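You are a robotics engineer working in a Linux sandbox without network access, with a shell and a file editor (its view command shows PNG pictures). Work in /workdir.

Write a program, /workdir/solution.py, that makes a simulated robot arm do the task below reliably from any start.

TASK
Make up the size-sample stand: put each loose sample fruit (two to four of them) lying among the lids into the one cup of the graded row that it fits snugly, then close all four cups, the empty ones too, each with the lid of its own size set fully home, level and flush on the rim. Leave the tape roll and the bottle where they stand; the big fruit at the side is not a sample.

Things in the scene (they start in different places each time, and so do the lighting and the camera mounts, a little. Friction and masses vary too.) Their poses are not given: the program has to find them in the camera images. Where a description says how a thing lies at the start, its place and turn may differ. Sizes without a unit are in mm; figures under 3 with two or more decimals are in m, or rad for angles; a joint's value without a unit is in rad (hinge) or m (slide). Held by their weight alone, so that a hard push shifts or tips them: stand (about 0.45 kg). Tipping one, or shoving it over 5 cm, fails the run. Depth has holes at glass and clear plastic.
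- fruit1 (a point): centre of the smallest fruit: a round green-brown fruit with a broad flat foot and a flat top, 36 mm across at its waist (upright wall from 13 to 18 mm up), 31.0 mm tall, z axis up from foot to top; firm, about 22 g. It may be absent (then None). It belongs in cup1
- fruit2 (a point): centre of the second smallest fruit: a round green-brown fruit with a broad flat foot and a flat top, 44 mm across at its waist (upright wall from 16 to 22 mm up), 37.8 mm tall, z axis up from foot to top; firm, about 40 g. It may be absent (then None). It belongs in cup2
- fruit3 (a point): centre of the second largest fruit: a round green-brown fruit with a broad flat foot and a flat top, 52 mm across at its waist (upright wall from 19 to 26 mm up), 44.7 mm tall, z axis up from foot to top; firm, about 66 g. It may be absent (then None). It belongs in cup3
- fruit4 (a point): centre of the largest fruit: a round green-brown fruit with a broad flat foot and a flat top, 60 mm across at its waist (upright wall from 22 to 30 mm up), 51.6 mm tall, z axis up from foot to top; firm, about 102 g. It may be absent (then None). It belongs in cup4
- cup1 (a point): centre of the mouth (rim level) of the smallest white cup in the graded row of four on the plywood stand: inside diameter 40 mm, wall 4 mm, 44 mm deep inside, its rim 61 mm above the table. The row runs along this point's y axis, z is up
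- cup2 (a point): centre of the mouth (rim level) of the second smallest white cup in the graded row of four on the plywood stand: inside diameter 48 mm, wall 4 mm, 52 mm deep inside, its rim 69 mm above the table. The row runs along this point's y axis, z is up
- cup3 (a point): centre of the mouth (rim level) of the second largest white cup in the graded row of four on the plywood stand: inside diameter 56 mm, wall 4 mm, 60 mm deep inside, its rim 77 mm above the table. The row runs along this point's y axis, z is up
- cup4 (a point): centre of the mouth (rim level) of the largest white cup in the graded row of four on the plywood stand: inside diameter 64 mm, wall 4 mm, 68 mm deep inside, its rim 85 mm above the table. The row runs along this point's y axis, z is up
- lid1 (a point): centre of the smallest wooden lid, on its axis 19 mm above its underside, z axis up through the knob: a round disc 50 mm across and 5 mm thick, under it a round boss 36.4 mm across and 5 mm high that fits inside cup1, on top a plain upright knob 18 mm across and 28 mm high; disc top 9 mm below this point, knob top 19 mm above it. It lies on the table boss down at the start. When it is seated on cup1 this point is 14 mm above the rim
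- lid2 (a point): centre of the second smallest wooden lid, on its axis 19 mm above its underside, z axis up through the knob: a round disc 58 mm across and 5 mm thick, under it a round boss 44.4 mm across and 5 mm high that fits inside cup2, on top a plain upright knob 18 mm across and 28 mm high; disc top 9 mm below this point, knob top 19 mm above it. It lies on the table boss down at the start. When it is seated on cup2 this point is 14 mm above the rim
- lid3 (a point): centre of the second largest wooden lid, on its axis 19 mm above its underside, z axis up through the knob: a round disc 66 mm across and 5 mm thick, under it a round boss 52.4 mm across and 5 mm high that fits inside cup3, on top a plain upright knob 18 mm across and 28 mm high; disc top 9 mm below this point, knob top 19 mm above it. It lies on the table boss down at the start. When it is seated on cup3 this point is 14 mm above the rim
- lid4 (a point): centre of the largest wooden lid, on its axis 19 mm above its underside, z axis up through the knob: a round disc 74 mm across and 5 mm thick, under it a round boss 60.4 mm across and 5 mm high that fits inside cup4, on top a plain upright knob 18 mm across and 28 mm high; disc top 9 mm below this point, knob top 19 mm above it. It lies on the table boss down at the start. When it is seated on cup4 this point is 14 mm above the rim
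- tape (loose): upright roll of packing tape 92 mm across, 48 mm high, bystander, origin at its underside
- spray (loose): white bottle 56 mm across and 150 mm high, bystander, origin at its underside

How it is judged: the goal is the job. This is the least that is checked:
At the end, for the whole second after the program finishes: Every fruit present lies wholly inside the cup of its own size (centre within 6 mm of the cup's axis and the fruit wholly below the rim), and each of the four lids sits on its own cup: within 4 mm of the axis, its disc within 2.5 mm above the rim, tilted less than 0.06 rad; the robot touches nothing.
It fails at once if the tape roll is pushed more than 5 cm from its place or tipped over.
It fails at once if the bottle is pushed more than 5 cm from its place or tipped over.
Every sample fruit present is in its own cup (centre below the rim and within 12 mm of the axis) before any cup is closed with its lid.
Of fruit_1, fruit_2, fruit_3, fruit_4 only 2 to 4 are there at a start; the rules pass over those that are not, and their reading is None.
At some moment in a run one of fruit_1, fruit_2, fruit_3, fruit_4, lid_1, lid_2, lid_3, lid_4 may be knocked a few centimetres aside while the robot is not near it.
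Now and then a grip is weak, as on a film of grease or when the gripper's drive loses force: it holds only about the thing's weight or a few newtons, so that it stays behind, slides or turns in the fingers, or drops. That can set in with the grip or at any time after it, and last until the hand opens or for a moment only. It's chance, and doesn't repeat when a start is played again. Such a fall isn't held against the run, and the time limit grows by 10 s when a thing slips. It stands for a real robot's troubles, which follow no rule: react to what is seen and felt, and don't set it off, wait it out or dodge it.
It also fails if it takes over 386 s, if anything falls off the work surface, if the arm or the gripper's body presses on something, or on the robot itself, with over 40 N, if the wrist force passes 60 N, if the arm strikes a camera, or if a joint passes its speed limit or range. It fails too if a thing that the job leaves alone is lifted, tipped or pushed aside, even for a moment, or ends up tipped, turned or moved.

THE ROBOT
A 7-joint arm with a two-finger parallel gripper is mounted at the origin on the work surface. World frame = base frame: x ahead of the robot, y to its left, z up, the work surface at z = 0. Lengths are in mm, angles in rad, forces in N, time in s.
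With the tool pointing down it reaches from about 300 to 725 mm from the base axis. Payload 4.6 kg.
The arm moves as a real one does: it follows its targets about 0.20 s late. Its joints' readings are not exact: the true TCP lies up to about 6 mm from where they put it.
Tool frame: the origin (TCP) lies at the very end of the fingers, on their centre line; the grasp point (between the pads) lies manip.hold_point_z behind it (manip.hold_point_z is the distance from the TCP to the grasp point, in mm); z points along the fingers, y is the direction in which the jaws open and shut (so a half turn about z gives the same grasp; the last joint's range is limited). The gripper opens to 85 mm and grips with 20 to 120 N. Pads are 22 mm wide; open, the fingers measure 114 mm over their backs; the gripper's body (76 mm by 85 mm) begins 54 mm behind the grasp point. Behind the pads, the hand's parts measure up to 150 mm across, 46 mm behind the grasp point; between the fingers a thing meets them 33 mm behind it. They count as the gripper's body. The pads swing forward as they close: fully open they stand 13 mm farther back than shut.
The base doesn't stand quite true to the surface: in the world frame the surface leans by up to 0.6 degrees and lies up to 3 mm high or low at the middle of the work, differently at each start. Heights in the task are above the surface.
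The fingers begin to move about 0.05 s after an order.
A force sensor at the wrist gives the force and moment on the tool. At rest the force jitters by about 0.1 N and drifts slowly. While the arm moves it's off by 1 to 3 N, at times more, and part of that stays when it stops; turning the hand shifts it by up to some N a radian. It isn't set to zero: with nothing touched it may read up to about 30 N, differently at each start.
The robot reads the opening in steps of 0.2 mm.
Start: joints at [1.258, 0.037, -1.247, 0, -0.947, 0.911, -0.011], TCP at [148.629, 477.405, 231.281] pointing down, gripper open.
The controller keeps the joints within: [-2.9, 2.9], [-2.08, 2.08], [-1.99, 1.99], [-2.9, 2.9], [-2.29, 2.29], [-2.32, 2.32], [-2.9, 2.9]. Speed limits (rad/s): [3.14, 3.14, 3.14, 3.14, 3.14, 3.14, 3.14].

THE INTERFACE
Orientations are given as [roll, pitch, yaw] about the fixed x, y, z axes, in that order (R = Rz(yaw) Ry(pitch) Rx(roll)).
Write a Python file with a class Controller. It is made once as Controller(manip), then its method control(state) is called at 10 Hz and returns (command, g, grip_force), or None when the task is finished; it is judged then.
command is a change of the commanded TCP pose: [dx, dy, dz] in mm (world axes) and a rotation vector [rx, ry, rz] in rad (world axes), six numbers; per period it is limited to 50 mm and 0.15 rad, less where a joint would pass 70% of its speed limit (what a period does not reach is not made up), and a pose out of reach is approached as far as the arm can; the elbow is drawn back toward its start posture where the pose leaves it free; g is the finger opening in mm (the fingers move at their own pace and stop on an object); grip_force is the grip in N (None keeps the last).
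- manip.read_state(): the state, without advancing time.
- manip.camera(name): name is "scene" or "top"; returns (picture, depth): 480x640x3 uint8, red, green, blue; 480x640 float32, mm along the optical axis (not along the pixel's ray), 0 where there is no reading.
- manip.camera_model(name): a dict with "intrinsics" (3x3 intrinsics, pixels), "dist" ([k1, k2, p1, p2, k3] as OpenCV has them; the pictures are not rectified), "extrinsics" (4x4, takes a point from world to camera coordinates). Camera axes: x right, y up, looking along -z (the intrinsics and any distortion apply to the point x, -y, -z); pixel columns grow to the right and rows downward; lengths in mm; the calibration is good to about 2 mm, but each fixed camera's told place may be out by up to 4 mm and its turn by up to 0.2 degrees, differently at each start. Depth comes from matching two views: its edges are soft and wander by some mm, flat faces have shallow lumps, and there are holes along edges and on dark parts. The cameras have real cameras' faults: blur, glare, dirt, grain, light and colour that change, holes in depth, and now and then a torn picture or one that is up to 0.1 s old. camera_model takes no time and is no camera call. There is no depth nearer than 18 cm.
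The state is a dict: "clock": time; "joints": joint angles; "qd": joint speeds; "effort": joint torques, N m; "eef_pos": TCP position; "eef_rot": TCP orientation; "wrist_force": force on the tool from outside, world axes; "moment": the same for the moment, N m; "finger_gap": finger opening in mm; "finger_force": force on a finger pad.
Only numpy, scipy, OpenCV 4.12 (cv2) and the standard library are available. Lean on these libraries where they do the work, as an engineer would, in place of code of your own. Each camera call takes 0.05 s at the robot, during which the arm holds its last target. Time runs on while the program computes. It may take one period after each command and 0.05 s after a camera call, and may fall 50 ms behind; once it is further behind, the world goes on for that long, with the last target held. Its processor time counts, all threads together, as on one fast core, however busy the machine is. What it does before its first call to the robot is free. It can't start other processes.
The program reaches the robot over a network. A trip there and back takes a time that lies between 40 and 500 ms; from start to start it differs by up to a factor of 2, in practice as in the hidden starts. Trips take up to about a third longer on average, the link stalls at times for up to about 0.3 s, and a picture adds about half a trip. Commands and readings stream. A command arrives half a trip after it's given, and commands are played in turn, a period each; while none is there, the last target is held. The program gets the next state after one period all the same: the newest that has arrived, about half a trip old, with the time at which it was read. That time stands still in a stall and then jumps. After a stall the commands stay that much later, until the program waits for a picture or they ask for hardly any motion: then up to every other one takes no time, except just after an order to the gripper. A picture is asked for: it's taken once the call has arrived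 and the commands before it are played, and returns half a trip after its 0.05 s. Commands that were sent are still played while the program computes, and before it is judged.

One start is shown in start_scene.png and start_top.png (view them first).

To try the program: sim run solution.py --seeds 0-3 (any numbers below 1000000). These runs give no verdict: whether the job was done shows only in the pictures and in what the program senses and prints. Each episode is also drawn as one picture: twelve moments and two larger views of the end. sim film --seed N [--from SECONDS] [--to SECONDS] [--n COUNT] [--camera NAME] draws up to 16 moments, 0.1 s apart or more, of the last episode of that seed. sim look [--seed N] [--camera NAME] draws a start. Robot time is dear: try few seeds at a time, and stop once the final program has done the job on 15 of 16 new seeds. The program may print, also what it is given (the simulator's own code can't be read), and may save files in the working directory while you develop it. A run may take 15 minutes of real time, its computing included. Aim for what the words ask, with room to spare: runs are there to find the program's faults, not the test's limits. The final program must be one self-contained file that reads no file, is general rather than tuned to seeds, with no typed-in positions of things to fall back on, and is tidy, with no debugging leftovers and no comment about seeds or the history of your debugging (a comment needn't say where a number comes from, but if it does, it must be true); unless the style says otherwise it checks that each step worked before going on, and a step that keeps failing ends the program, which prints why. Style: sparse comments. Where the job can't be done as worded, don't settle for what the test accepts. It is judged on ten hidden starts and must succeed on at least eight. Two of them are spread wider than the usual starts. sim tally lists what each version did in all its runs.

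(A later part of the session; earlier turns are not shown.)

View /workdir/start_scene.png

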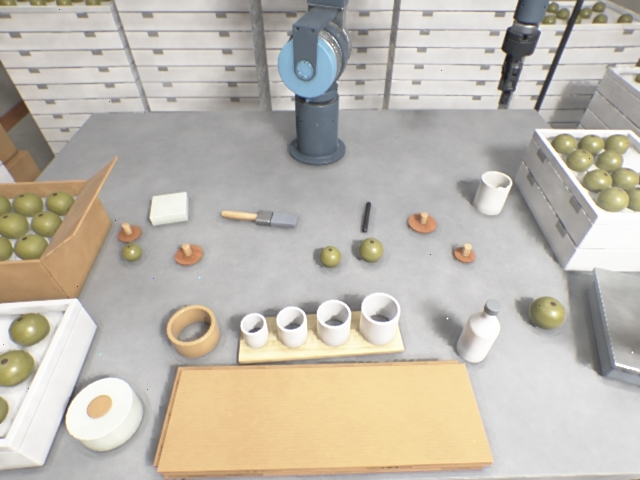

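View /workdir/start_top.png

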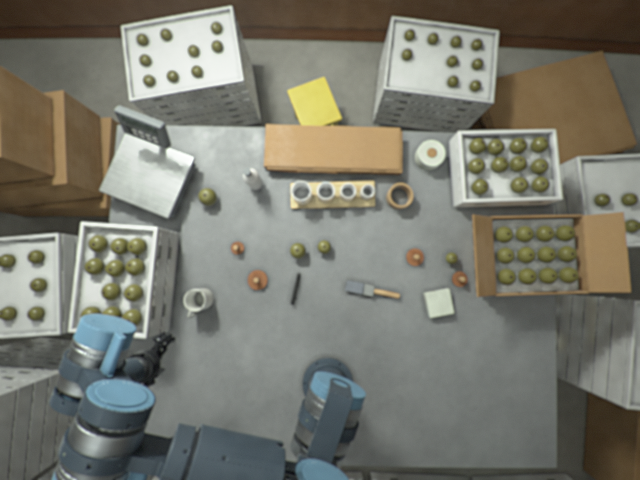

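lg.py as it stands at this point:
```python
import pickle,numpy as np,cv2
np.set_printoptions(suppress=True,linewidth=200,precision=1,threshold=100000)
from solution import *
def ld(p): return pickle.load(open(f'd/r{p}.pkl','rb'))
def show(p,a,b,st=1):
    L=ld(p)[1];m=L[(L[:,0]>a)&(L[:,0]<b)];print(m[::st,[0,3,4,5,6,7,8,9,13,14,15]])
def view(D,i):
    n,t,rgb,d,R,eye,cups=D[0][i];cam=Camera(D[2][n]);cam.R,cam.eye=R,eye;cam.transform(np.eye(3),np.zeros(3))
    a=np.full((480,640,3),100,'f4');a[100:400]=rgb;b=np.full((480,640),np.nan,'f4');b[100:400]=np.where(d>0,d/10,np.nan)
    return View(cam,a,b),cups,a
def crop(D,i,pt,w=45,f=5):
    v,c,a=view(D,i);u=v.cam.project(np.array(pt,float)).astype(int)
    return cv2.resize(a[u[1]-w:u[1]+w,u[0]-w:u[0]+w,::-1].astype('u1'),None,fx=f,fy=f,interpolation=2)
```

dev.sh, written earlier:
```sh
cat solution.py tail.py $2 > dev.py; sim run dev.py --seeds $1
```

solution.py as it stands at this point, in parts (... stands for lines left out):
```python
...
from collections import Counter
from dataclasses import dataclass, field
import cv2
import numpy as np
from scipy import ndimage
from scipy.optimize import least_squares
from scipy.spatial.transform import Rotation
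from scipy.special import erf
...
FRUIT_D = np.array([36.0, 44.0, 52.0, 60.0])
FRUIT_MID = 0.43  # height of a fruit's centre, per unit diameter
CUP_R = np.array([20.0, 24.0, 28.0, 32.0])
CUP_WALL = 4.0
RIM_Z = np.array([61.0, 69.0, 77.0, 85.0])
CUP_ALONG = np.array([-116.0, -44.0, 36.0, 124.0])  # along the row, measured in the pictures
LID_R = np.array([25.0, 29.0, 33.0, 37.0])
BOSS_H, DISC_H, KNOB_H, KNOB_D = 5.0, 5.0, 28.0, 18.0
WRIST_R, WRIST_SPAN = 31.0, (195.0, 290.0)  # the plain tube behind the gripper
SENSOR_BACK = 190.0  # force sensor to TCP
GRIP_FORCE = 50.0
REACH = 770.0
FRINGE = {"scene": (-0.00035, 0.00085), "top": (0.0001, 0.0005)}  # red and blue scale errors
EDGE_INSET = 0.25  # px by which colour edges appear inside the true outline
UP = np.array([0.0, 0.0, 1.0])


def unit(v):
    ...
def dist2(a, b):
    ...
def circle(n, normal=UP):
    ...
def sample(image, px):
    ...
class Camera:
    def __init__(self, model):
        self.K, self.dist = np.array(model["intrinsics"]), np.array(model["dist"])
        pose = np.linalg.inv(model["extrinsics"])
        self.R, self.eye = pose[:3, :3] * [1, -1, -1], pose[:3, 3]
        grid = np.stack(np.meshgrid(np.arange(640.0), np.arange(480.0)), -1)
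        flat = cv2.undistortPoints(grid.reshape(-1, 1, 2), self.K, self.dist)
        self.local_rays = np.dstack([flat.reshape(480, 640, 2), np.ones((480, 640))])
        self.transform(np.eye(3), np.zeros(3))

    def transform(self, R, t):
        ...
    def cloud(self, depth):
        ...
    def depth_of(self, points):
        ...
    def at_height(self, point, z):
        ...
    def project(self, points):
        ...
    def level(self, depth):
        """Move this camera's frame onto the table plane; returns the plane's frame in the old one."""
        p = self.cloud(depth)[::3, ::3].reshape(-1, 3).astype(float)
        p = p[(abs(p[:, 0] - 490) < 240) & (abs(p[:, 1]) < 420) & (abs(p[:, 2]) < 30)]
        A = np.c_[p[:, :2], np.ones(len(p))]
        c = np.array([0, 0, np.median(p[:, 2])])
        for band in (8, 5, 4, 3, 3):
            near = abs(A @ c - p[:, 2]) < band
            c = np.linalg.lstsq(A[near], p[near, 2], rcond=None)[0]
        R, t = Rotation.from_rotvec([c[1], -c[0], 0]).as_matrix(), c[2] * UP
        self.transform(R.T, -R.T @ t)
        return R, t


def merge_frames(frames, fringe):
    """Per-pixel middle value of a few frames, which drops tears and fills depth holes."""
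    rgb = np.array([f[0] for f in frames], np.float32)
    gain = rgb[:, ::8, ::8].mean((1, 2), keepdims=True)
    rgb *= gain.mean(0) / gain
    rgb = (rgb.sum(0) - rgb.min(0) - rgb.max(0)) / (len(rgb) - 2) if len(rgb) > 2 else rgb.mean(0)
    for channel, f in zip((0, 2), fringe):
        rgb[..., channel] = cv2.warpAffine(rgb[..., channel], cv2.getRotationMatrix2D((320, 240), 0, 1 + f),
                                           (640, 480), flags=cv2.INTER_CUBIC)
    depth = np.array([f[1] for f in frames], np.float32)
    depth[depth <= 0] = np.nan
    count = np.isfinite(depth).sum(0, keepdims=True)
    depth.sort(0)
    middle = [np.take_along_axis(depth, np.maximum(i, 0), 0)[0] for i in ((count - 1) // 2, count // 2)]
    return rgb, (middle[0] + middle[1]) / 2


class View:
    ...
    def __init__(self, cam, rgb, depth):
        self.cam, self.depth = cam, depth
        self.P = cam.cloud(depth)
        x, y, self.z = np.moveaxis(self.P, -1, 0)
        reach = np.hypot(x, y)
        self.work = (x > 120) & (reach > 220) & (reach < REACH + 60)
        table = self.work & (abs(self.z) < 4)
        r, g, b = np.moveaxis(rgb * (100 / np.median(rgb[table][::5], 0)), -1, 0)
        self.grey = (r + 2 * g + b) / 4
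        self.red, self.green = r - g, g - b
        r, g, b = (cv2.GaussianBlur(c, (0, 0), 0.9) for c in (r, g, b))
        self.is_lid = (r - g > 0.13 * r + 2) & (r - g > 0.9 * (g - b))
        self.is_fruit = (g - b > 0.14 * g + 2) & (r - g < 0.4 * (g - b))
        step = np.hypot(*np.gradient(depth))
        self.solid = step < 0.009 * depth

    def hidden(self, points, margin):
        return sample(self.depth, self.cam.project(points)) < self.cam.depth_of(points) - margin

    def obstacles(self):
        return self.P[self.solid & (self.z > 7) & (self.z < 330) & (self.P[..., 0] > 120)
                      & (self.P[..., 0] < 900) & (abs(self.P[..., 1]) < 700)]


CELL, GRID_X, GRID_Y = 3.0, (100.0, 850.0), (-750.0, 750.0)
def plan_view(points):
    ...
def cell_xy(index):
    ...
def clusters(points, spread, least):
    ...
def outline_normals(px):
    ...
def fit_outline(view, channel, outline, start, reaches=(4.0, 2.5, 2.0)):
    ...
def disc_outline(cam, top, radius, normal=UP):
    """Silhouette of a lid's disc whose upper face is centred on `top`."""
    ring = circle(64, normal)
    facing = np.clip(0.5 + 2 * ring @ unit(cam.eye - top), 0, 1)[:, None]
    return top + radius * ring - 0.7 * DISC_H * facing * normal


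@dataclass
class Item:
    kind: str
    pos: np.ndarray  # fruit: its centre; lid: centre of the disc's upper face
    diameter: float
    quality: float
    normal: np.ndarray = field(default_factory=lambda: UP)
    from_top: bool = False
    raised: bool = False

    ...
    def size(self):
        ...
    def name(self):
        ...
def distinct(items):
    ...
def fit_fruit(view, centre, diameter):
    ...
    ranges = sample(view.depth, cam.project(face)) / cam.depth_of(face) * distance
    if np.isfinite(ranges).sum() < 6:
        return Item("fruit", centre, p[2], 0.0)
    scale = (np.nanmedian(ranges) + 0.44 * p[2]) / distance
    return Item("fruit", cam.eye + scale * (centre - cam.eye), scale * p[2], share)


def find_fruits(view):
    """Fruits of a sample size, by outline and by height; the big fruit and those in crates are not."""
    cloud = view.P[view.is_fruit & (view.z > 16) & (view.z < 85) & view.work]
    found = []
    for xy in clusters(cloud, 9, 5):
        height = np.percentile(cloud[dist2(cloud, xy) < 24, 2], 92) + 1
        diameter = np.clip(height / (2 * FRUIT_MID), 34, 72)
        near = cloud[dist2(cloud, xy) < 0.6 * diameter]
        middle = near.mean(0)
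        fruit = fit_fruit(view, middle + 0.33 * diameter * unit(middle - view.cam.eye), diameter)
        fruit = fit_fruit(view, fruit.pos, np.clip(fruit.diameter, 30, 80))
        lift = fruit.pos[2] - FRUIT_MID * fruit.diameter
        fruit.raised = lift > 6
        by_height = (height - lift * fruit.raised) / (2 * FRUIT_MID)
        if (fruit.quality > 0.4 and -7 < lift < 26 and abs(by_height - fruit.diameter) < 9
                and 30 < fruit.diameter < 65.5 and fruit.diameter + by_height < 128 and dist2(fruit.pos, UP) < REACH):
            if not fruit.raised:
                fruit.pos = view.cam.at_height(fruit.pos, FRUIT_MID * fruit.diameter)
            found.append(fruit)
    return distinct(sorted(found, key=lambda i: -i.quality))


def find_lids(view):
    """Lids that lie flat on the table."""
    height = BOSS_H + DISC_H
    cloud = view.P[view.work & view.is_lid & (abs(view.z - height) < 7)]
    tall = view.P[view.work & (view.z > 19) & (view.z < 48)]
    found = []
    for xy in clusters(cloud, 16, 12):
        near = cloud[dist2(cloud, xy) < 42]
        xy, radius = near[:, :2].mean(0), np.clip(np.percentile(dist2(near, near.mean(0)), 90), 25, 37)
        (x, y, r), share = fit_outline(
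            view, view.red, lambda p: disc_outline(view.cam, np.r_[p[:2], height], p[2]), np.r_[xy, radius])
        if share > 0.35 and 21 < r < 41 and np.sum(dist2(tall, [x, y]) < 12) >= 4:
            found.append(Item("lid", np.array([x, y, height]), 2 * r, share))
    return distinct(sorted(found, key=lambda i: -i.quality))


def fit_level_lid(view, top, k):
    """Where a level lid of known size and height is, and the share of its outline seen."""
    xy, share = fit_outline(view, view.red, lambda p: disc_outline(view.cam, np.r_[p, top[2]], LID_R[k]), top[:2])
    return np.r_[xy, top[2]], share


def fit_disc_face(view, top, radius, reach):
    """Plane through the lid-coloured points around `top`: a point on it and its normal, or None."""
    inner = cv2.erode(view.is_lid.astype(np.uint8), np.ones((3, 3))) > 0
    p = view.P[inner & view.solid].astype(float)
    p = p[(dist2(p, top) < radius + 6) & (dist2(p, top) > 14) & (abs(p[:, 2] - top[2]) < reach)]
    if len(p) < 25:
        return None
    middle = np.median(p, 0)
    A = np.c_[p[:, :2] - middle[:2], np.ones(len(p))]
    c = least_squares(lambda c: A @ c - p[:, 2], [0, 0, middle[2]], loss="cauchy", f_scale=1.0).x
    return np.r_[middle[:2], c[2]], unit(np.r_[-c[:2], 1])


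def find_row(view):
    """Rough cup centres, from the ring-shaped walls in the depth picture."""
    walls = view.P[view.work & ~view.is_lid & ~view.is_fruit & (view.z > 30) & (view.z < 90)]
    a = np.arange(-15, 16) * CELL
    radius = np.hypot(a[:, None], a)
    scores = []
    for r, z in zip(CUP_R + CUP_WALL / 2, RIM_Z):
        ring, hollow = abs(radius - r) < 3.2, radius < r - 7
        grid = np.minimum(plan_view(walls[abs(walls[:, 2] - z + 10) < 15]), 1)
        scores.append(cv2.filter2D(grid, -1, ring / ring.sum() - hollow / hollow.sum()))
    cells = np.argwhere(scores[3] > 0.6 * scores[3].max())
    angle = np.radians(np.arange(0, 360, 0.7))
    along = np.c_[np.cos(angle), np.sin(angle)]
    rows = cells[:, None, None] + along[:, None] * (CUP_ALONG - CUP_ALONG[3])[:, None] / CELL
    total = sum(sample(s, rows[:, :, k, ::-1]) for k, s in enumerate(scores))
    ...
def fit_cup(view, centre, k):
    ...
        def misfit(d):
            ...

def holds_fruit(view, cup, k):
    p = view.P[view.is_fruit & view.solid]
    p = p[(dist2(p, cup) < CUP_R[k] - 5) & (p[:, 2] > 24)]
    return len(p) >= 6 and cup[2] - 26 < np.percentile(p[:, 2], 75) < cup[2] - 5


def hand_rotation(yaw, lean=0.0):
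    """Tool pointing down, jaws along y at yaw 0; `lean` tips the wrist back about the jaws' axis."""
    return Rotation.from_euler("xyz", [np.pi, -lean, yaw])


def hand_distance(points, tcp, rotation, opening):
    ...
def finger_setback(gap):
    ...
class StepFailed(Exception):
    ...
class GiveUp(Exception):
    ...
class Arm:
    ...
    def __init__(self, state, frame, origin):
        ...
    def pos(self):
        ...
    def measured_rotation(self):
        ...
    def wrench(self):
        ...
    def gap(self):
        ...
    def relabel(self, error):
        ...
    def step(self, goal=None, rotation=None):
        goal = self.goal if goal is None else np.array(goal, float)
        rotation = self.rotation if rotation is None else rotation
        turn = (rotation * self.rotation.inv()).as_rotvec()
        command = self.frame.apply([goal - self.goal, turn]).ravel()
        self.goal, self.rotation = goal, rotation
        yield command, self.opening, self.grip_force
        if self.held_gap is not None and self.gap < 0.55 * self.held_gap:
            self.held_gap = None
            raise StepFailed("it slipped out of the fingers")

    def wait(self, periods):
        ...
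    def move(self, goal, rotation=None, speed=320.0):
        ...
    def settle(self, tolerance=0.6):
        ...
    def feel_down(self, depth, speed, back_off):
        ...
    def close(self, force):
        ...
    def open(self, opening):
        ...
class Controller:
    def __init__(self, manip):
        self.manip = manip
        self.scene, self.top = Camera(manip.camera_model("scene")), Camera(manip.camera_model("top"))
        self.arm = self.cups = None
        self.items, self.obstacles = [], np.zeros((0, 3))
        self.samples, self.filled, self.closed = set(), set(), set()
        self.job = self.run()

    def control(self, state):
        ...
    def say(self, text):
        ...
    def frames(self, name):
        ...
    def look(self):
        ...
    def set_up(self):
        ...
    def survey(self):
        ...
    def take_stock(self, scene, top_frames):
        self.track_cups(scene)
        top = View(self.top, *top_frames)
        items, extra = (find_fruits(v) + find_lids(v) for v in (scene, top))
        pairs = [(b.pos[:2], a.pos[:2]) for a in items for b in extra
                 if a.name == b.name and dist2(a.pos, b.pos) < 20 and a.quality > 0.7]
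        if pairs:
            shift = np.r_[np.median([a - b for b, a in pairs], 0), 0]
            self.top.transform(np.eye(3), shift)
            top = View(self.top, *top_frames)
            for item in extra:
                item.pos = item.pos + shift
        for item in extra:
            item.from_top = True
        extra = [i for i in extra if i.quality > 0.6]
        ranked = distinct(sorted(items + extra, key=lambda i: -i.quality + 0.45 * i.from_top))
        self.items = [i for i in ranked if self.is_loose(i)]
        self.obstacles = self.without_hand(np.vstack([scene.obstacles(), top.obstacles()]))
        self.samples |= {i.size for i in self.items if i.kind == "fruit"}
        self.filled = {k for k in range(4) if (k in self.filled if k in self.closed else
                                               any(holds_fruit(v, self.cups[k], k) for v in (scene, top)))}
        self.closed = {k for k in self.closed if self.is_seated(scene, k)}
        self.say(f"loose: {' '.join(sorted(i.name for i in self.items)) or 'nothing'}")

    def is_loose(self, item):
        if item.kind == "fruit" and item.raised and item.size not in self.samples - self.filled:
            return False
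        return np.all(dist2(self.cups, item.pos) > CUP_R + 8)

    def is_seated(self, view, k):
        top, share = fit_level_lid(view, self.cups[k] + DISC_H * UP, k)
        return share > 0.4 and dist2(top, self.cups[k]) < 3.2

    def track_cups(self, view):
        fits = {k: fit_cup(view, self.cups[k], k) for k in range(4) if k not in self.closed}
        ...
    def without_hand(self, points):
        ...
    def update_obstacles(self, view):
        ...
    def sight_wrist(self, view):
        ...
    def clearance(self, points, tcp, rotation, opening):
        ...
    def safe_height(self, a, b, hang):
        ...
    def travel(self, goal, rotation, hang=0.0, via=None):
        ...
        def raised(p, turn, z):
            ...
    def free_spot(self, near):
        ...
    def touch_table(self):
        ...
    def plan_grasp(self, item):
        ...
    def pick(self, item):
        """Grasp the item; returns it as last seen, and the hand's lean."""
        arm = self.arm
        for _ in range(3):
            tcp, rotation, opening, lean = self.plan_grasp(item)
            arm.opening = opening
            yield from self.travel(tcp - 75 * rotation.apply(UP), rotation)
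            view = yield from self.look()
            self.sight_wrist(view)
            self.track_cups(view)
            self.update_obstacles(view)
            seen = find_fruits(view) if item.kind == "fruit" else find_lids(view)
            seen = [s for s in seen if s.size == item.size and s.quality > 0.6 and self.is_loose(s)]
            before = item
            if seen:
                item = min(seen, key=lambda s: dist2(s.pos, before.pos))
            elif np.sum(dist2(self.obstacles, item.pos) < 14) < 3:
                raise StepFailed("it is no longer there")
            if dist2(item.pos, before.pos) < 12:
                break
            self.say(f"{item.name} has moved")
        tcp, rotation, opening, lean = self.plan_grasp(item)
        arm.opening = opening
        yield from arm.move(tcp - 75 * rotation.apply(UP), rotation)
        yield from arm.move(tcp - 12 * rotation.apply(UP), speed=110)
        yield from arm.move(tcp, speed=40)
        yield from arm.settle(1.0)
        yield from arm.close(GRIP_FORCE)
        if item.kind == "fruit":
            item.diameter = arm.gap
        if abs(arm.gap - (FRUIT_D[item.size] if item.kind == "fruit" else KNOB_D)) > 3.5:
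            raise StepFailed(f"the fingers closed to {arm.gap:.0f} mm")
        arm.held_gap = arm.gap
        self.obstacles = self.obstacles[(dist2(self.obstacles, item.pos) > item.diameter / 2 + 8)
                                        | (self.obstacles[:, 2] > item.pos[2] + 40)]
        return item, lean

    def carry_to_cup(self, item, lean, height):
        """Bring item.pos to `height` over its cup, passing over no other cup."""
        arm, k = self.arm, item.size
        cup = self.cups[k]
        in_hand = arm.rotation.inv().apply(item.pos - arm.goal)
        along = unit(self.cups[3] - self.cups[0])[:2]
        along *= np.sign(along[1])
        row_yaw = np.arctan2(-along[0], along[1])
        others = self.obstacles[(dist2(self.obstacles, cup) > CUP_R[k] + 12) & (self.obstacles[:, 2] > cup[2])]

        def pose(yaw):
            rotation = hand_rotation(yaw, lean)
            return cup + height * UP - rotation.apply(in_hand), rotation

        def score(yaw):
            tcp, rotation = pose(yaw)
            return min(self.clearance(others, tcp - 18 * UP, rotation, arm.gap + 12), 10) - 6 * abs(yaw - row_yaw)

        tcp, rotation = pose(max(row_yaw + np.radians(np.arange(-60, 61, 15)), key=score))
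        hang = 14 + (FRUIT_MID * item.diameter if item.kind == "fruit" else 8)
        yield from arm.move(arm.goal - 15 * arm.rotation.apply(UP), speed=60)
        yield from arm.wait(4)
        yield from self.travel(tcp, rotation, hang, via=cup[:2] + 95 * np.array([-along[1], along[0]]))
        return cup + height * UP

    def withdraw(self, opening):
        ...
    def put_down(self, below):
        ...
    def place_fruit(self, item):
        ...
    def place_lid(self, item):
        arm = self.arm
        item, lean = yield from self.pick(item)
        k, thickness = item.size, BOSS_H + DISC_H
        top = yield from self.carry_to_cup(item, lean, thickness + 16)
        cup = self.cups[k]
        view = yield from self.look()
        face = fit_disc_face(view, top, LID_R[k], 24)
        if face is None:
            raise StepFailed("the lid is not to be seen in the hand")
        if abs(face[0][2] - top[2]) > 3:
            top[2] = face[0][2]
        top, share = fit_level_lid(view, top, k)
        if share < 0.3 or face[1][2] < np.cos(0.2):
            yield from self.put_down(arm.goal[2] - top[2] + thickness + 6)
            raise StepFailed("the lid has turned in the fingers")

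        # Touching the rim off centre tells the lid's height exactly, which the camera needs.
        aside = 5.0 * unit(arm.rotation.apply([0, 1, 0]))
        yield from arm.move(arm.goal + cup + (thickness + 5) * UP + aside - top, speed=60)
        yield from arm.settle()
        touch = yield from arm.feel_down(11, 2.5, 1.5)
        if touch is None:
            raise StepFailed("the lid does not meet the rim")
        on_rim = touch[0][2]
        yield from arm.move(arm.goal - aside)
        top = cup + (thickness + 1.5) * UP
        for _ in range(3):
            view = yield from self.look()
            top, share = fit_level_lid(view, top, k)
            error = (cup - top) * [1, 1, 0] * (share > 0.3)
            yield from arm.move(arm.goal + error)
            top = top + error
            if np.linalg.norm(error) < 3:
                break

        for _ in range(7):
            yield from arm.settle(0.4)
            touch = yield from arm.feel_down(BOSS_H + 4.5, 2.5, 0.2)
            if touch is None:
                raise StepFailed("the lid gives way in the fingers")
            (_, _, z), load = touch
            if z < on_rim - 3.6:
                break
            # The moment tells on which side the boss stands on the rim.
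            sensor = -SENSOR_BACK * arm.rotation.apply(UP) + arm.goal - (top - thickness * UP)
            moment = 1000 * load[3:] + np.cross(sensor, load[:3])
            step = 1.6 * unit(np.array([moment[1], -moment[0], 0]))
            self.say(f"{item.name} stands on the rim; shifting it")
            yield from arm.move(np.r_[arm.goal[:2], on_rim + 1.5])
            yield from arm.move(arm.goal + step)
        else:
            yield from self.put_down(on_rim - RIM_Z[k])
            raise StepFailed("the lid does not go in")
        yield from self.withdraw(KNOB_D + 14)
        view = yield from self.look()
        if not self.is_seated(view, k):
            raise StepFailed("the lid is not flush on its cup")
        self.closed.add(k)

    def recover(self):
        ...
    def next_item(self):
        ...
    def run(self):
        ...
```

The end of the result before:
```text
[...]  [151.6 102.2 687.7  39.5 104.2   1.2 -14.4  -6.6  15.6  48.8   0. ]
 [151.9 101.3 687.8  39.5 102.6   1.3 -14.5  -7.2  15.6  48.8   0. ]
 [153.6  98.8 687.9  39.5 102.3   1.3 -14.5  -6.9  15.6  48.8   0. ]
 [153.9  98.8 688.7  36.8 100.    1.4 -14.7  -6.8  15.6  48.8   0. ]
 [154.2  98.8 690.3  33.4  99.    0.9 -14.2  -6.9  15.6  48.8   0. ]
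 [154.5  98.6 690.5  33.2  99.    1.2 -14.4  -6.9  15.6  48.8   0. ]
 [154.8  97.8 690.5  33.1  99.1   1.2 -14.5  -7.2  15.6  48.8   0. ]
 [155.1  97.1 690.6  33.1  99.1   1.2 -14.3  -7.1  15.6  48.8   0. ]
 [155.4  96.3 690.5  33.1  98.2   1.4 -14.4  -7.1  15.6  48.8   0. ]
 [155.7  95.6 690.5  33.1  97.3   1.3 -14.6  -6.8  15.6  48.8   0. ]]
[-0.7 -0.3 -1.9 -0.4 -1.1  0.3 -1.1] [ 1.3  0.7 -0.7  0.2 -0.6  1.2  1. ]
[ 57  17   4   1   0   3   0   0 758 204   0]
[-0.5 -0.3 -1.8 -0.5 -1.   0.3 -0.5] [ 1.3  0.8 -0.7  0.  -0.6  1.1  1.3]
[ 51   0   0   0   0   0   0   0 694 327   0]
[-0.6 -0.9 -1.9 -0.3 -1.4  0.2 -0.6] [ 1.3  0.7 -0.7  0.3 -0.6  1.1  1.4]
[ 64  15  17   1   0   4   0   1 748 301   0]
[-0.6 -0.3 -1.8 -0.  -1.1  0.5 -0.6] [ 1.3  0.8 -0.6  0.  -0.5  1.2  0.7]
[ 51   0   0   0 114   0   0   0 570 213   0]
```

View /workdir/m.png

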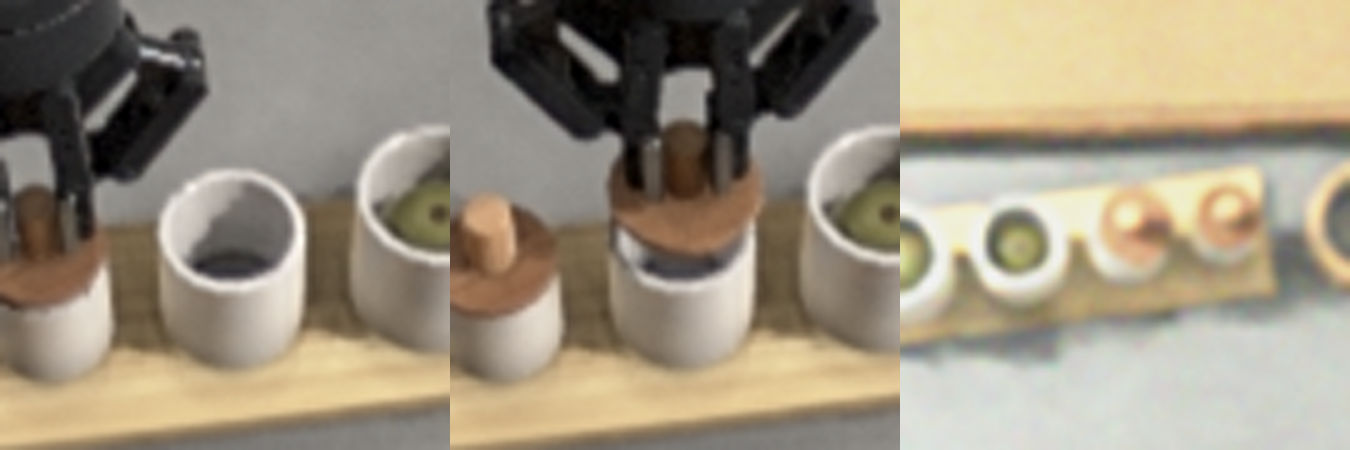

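```bash
cd /workdir; cat > ed.py <<'E'
s=open('solution.py').read()
def R(a,b):
    global s
    assert s.count(a)==1,(s.count(a),a)
    s=s.replace(a,b)
def between(a,b,new):
    global s
    i=s.index(a);j=s.index(b,i);s=s[:i]+new+s[j:]
def save(): open('solution.py','w').write(s)
E
python3 - <<'E'
exec(open('ed.py').read())
R("GRIP_FORCE = 50.0\n",'GRIP_FORCE = {"fruit": 32.0, "lid": 48.0}\nPAD_GIVE = 0.04  # mm of opening lost per N of grip\n')
R("        self.transform(np.eye(3), np.zeros(3))\n","        self.transform(np.eye(3), np.zeros(3))\n        self.backdrop = None\n")
R('''def merge_frames''','''    def learn_backdrop(self, depth, items):
        """Remember the depth of all that stays put, with bare table in place of the items."""
        points = self.cloud(depth)
        cleared = np.any([dist2(points, i.pos) < i.diameter / 2 + 8 for i in items] + [np.isnan(depth)], 0)
        self.backdrop = np.where(cleared, -self.eye[2] / self.rays[..., 2], depth)


def merge_frames''')
R("        return R, t\n\n\n    def learn","        return R, t\n\n    def learn")
R("        self.solid = step < 0.009 * depth\n","        self.solid = step < 0.009 * depth\n        self.movable = np.zeros_like(self.solid) if cam.backdrop is None else depth < cam.backdrop - 5\n")
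between("    def hidden(","    def obstacles","")
between("def find_fruits","def fit_level_lid",'''def find_fruits(view):
    """Sample fruits. One that may be a fixture has to stand on the table and be of a sample's size."""
    mask = view.is_fruit & (view.z > 16) & (view.z < 85) & view.work
    cloud, movable = view.P[mask], view.movable[mask]
    found = []
    for xy in clusters(cloud, 9, 5):
        by_height = (np.percentile(cloud[dist2(cloud, xy) < 24, 2], 92) + 1) / (2 * FRUIT_MID)
        diameter = np.clip(by_height, 34, 72)
        near = dist2(cloud, xy) < 0.6 * diameter
        middle = cloud[near].mean(0)
        fruit = fit_fruit(view, middle + 0.33 * diameter * unit(middle - view.cam.eye), diameter)
        fruit = fit_fruit(view, fruit.pos, np.clip(fruit.diameter, 30, 80))
        lift = fruit.pos[2] - FRUIT_MID * fruit.diameter
        standing = abs(lift) < 6 and abs(by_height - fruit.diameter) < 9 and fruit.diameter + by_height < 128
        if (fruit.quality > 0.4 and 29 < fruit.diameter < 65.5 and dist2(fruit.pos, UP) < REACH
                and (standing or (movable[near].mean() > 0.7 and lift > -6))):
            if lift < 3:
                fruit.pos = view.cam.at_height(fruit.pos, FRUIT_MID * fruit.diameter)
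            found.append(fruit)
    return distinct(sorted(found, key=lambda i: -i.quality))


def find_flat_lids(view):
    height = BOSS_H + DISC_H
    cloud = view.P[view.work & view.is_lid & (abs(view.z - height) < 7)]
    tall = view.P[view.work & (view.z > 19) & (view.z < 48)]
    for xy in clusters(cloud, 16, 12):
        near = cloud[dist2(cloud, xy) < 42]
        xy, radius = near[:, :2].mean(0), np.clip(np.percentile(dist2(near, near.mean(0)), 90), 25, 37)
        (x, y, r), share = fit_outline(
            view, view.red, lambda p: disc_outline(view.cam, np.r_[p[:2], height], p[2]), np.r_[xy, radius])
        if share > 0.35 and 21 < r < 41 and np.sum(dist2(tall, [x, y]) < 12) >= 4:
            yield Item("lid", np.array([x, y, height]), 2 * r, share)


def find_stray_lids(view):
    """Lids that lie tilted, overturned or on top of something."""
    mask = view.work & view.movable & (view.z < 130)
    cloud, anything = view.P[mask & view.is_lid], view.P[mask & view.solid]
    for xy in clusters(cloud, 16, 12):
        near = cloud[dist2(cloud, xy) < 40]
        face = fit_disc_face(view, np.median(near, 0), LID_R[-1], 35)
        if face is None:
            continue
        middle, normal = face
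        near = near[abs((near - middle) @ normal) < 7]
        if len(near) < 25 or (normal[2] > np.cos(0.15) and middle[2] < BOSS_H + DISC_H + 4):
            continue
        middle = near.mean(0) - (near.mean(0) - middle) @ normal * normal
        radius = np.clip(np.percentile(np.linalg.norm(near - middle, axis=1), 90), 25, 37)
        across = circle(4, normal)[:2]
        p, share = fit_outline(
            view, view.red, lambda p: disc_outline(view.cam, middle + p[:2] @ across, p[2], normal), [0, 0, radius])
        if share > 0.35 and 21 < p[2] < 41:
            middle = middle + p[:2] @ across
            if np.sum(np.linalg.norm(anything - middle - 22 * normal, axis=1) < 14) >= 3:
                yield Item("lid", middle, 2 * p[2], share, normal)
            else:
                yield Item("lid", middle - (BOSS_H + DISC_H - 2) * normal, 2 * p[2], share, -normal)


def find_lids(view):
    lids = list(find_stray_lids(view)) + list(find_flat_lids(view))
    return distinct(sorted(lids, key=lambda i: -i.quality - 0.15 * (i.normal is not UP)))


''')
R("    raised: bool = False\n","")
R("view.P[inner & view.solid]","view.P[inner & view.solid & view.movable]")
between("    def is_loose","    def is_seated",'''    def is_loose(self, item):
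        if item.kind == "lid":
            return item.size not in self.closed
        return np.all((dist2(self.cups, item.pos) > CUP_R) | (item.pos[2] > RIM_Z - 8))

''')
between("        extra = [i for i in extra if i.quality","        self.say(f\"loose",'''        if self.scene.backdrop is None:
            for view in scene, top:
                view.cam.learn_backdrop(view.depth, items + extra)
        self.filled = {k for k in range(4) if any(holds_fruit(v, self.cups[k], k) for v in (scene, top))
                       or (k in self.filled and is_covered(scene, self.cups[k], k))}
        self.closed = {k for k in self.closed if self.is_seated(scene, k)}
        extra = [i for i in extra if i.quality > 0.6]
        ranked = distinct(sorted(items + extra, key=lambda i: -i.quality + 0.45 * i.from_top))
        self.items = [i for i in ranked if self.is_loose(i)]
        self.obstacles = self.without_hand(np.vstack([scene.obstacles(), top.obstacles()]))
        self.samples = self.samples or {i.size for i in self.items if i.kind == "fruit"}
''')
R("def hand_rotation",'''def is_covered(view, cup, k):
    p = view.P[view.is_lid]
    return np.sum((dist2(p, cup) < CUP_R[k]) & (p[:, 2] > cup[2] - 10)) > 20


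def hand_rotation''')
R("            self.held_gap = None\n            raise StepFailed(\"it slipped out of the fingers\")\n","""            self.held_gap = None
            raise StepFailed("it slipped out of the fingers")
""")
between("        yield from arm.close(GRIP_FORCE)","        self.obstacles = self.obstacles[(dist2",'''        yield from arm.close(GRIP_FORCE[item.kind])
        width = arm.gap + PAD_GIVE * arm.state["finger_force"]
        if item.kind == "fruit":
            # A fruit on its side is narrower between the fingers than it looks.
            nominal = FRUIT_D[item.size]
            on_side = item.quality > 0.7 and abs(width - 2 * FRUIT_MID * nominal) < 3
            item.diameter = nominal if on_side else width
            as_expected = on_side or abs(width - FRUIT_D[item.size]) < 3.5
        else:
            as_expected = abs(width - KNOB_D) < 3
        if not as_expected:
            raise StepFailed(f"the fingers closed to {arm.gap:.0f} mm")
        arm.held_gap = arm.gap
        self.in_hand = arm.rotation.inv().apply(item.pos - arm.goal)
        for command in arm.move(arm.goal - 20 * arm.rotation.apply(UP), speed=40):
            yield command
            if arm.state["finger_force"] < 0.5 * arm.grip_force:
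                raise StepFailed("the grip is weak")
''')
R("        in_hand = arm.rotation.inv().apply(item.pos - arm.goal)\n        along","        along")
R("rotation.apply(in_hand)","rotation.apply(self.in_hand)")
R("""        yield from arm.move(arm.goal - 15 * arm.rotation.apply(UP), speed=60)
        yield from arm.wait(4)
""","")
between("    def wait(","    def move(","")
R("self.arm = self.cups = None","self.arm = self.cups = self.in_hand = None")
R("            if z < on_rim - 3.6:\n                break\n","""            if z < on_rim - BOSS_H - 1.4:
                raise StepFailed("the lid gives way in the fingers")
            if z < on_rim - BOSS_H + 1.4:
                break
""")
R("for _ in range(7):\n            yield from arm.settle(0.4)","for _ in range(4):\n            yield from arm.settle(0.4)")
R("            yield from self.put_down(on_rim - RIM_Z[k])\n","")
R("np.cos(0.2):","np.cos(0.25):")
save()
E
cat > drop.py <<'E'

_D=Controller
class Controller(_D):
    def run(s):
        s.failures=Counter(); s.set_up(); yield from s.touch_table()
        rng=np.random.default_rng(int(s.cups[0,0]*100))
        for it in sorted(s.items,key=lambda i:i.kind,reverse=True)[:6]:
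            try:
                it,lean=yield from s.pick(it)
                g=s.carry_to_cup(it,lean,26 if it.kind=='lid' else 36); n=rng.integers(12,34)
                for i,c in enumerate(g):
                    yield c
                    if i==n: print('drop',it.name,np.round(s.arm.goal)); s.arm.opening=s.arm.gap+8; s.arm.held_gap=None
                    if i==n+5: break
            except StepFailed as e: print(e)
            yield from s.recover()
        yield from s.survey()
        for i in s.items: print(i.name,np.round(i.pos),np.round(i.normal,2),'%.1f %.2f'%(i.diameter,i.quality),i.from_top)
E
time sh dev.sh 2,4,7,10 drop.py | grep -v relabel
```

```text
seed 2: ran (98.72 s, 2.39 s of it while the program computed)
  peaks (forces smoothed over 0.04 s; joint_speed as a share of its limit): {'wrist_N': 35.56, 'joint_speed': 0.33}
  printed:
       0.0 s  loose: fruit1 fruit3 fruit4 lid1 lid2 lid3 lid4
          touch z -1.49 [-8.89  1.07 35.13  0.32  1.69  0.02]
    drop lid4 [546.  62. 125.]
    drop lid2 [ 537. -106.  109.]
          plan lid1 [ 556. -421.   10.] [-15. -75.] 40.0
          plan lid1 [ 556. -421.   10.] [-15. -75.] 40.0
    drop lid1 [ 492. -171.  189.]
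    drop fruit3 [494. 114. 169.]
          plan fruit1 [ 455. -166.   15.] [  0. -45.] 58.0
          plan fruit1 [ 456. -166.   16.] [  0. -45.] 58.0
    drop fruit1 [ 471. -166.  116.]
      94.0 s  loose: fruit1 fruit3 fruit4 lid1 lid2 lid3 lid4
    lid3 [598. -37.  81.] [-0.01 -0.01  1.  ] 65.4 1.00 False
    fruit4 [452. 117.  26.] [0. 0. 1.] 60.3 0.94 False
    fruit3 [601. 292.  23.] [0. 0. 1.] 53.0 0.88 False
    fruit1 [ 461. -169.   16.] [0. 0. 1.] 37.2 0.81 False
    lid4 [509.  83.  10.] [0. 0. 1.] 74.2 0.73 False
    lid1 [ 509. -167.   21.] [-0.03  0.19  0.98] 48.6 0.97 True
    lid2 [ 451. -113.   26.] [ 0.51 -0.26 -0.82] 55.1 0.86 True
    d/r4014.pkl
seed 4: ran (101.76 s, 2.62 s of it while the program computed)
  peaks (forces smoothed over 0.04 s; joint_speed as a share of its limit): {'wrist_N': 35.28, 'joint_speed': 0.28}
  printed:
       0.0 s  loose: fruit1 fruit2 fruit3 fruit4 lid1 lid2 lid3 lid4
          touch z -7.01 [-10.77  -0.78  34.06  -0.18   2.17   0.  ]
    the grip is weak
    drop lid3 [584.  66. 117.]
    drop lid2 [631. -22. 109.]
    drop lid1 [534. -79. 117.]
          plan fruit2 [ 513. -417.   19.] [ -8. -90.] 66.0
          plan fruit2 [ 513. -416.   18.] [ -8. -90.] 66.0
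    drop fruit2 [540. -33. 189.]
    the grip is weak
      96.0 s  loose: fruit1 fruit2 fruit3 fruit4 lid1 lid2 lid3 lid4
    lid2 [627. -20.  78.] [ 0.27 -0.15  0.95] 56.9 1.00 False
    lid4 [513. 261.  10.] [0. 0. 1.] 73.5 1.00 False
    fruit1 [384. 237.  15.] [0. 0. 1.] 35.4 0.88 False
    fruit4 [ 482. -318.   26.] [0. 0. 1.] 60.6 0.83 False
    lid1 [ 524. -104.   10.] [0. 0. 1.] 50.0 0.80 False
    fruit3 [445. 361.  22.] [0. 0. 1.] 51.4 0.77 False
    fruit2 [538. -22.  19.] [0. 0. 1.] 45.2 0.67 False
    lid3 [571.  70.  10.] [0. 0. 1.] 66.9 1.00 True
    d/r4020.pkl
seed 7: ran (92.86 s, 2.37 s of it while the program computed)
  peaks (forces smoothed over 0.04 s; joint_speed as a share of its limit): {'wrist_N': 21.83, 'joint_speed': 0.24}
  printed:
       0.0 s  loose: fruit1 fruit2 fruit3 fruit4 lid1 lid2 lid3 lid4
          touch z -6.22 [-6.74 -0.81 19.52 -0.1   1.31  0.01]
    drop lid2 [559. -53. 109.]
    drop lid3 [ 476. -115.  117.]
    drop lid1 [551. -84. 101.]
    drop fruit1 [ 583. -112.  115.]
    drop fruit2 [580.  41. 142.]
      88.7 s  loose: fruit1 fruit2 fruit3 fruit4 lid1 lid2 lid3 lid4
    lid3 [481. -75.  10.] [0. 0. 1.] 65.8 0.98 False
    lid4 [673. 119.  90.] [ 0.   -0.01  1.  ] 73.4 0.97 False
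    lid1 [ 546. -128.   10.] [0. 0. 1.] 50.3 0.89 False
    fruit3 [ 476. -386.   22.] [0. 0. 1.] 51.5 0.83 False
    fruit4 [374. 346.  26.] [0. 0. 1.] 59.7 0.81 False
    fruit2 [583. 221.  19.] [0. 0. 1.] 44.1 0.81 False
    fruit1 [459. 155.  19.] [0. 0. 1.] 34.1 0.77 False
    lid2 [564. -33.  10.] [0. 0. 1.] 57.6 0.73 False
    d/r4017.pkl
seed 10: ran (108.47 s, 2.48 s of it while the program computed)
  peaks (forces smoothed over 0.04 s; joint_speed as a share of its limit): {'wrist_N': 33.48, 'joint_speed': 0.48}
  printed:
       0.0 s  loose: fruit1 fruit2 fruit3 lid1 lid2 lid3 lid4
          touch z -3.81 [-10.23  -0.26  32.19  -0.04   2.03   0.03]
    the grip is weak
    drop lid4 [627. 207. 125.]
      59.5 s  lid1 has moved
          plan fruit2 [ 418. -373.   19.] [  0. -60.] 66.0
          plan fruit2 [ 417. -373.   18.] [  0. -60.] 66.0
    drop fruit2 [ 431. -333.  189.]
          plan fruit3 [361. 435.  23.] [ -8. 135.] 74.0
          plan fruit3 [361. 436.  23.] [ -8. 135.] 74.0
    the grip is weak
     102.6 s  loose: fruit1 fruit2 fruit3 lid1 lid2 lid3 lid4
    fruit3 [365. 436.  23.] [0. 0. 1.] 53.3 1.00 False
    fruit1 [483.  92.  15.] [0. 0. 1.] 35.9 0.98 False
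    fruit2 [ 372. -294.   22.] [0. 0. 1.] 42.5 0.94 False
    lid3 [662. 113.  82.] [-0.02 -0.03  1.  ] 65.5 0.94 False
    lid2 [ 619. -283.   10.] [0. 0. 1.] 58.1 0.94 False
    lid1 [640. -38.  65.] [0.04 0.05 1.  ] 48.8 0.91 False
    lid4 [536. 221.  29.] [ 0.68 -0.08 -0.73] 73.3 1.00 True
    d/r4016.pkl
seed 2 drawn, picture: /workdir/pics/film_22_2.png
seed 4 drawn, picture: /workdir/pics/film_22_4.png
seed 7 drawn, picture: /workdir/pics/film_22_7.png
seed 10 drawn, picture: /workdir/pics/film_22_10.png
4 run

real	2m14.850s
user	0m0.033s
sys	0m0.017s
```

```bash
cd /workdir; python3 -c "
from lg import *
o=[]
for p,pt in ((4014,(500,-40,10)),(4016,(560,180,10))):
  D=ld(p);n=len(D[0]);o.append(np.hstack([crop(D,n-2,pt,80,4),crop(D,n-1,pt,53,6.04)[:640,:640]]))
cv2.imwrite('m.png',np.vstack(o))
"
```

View /workdir/m.png

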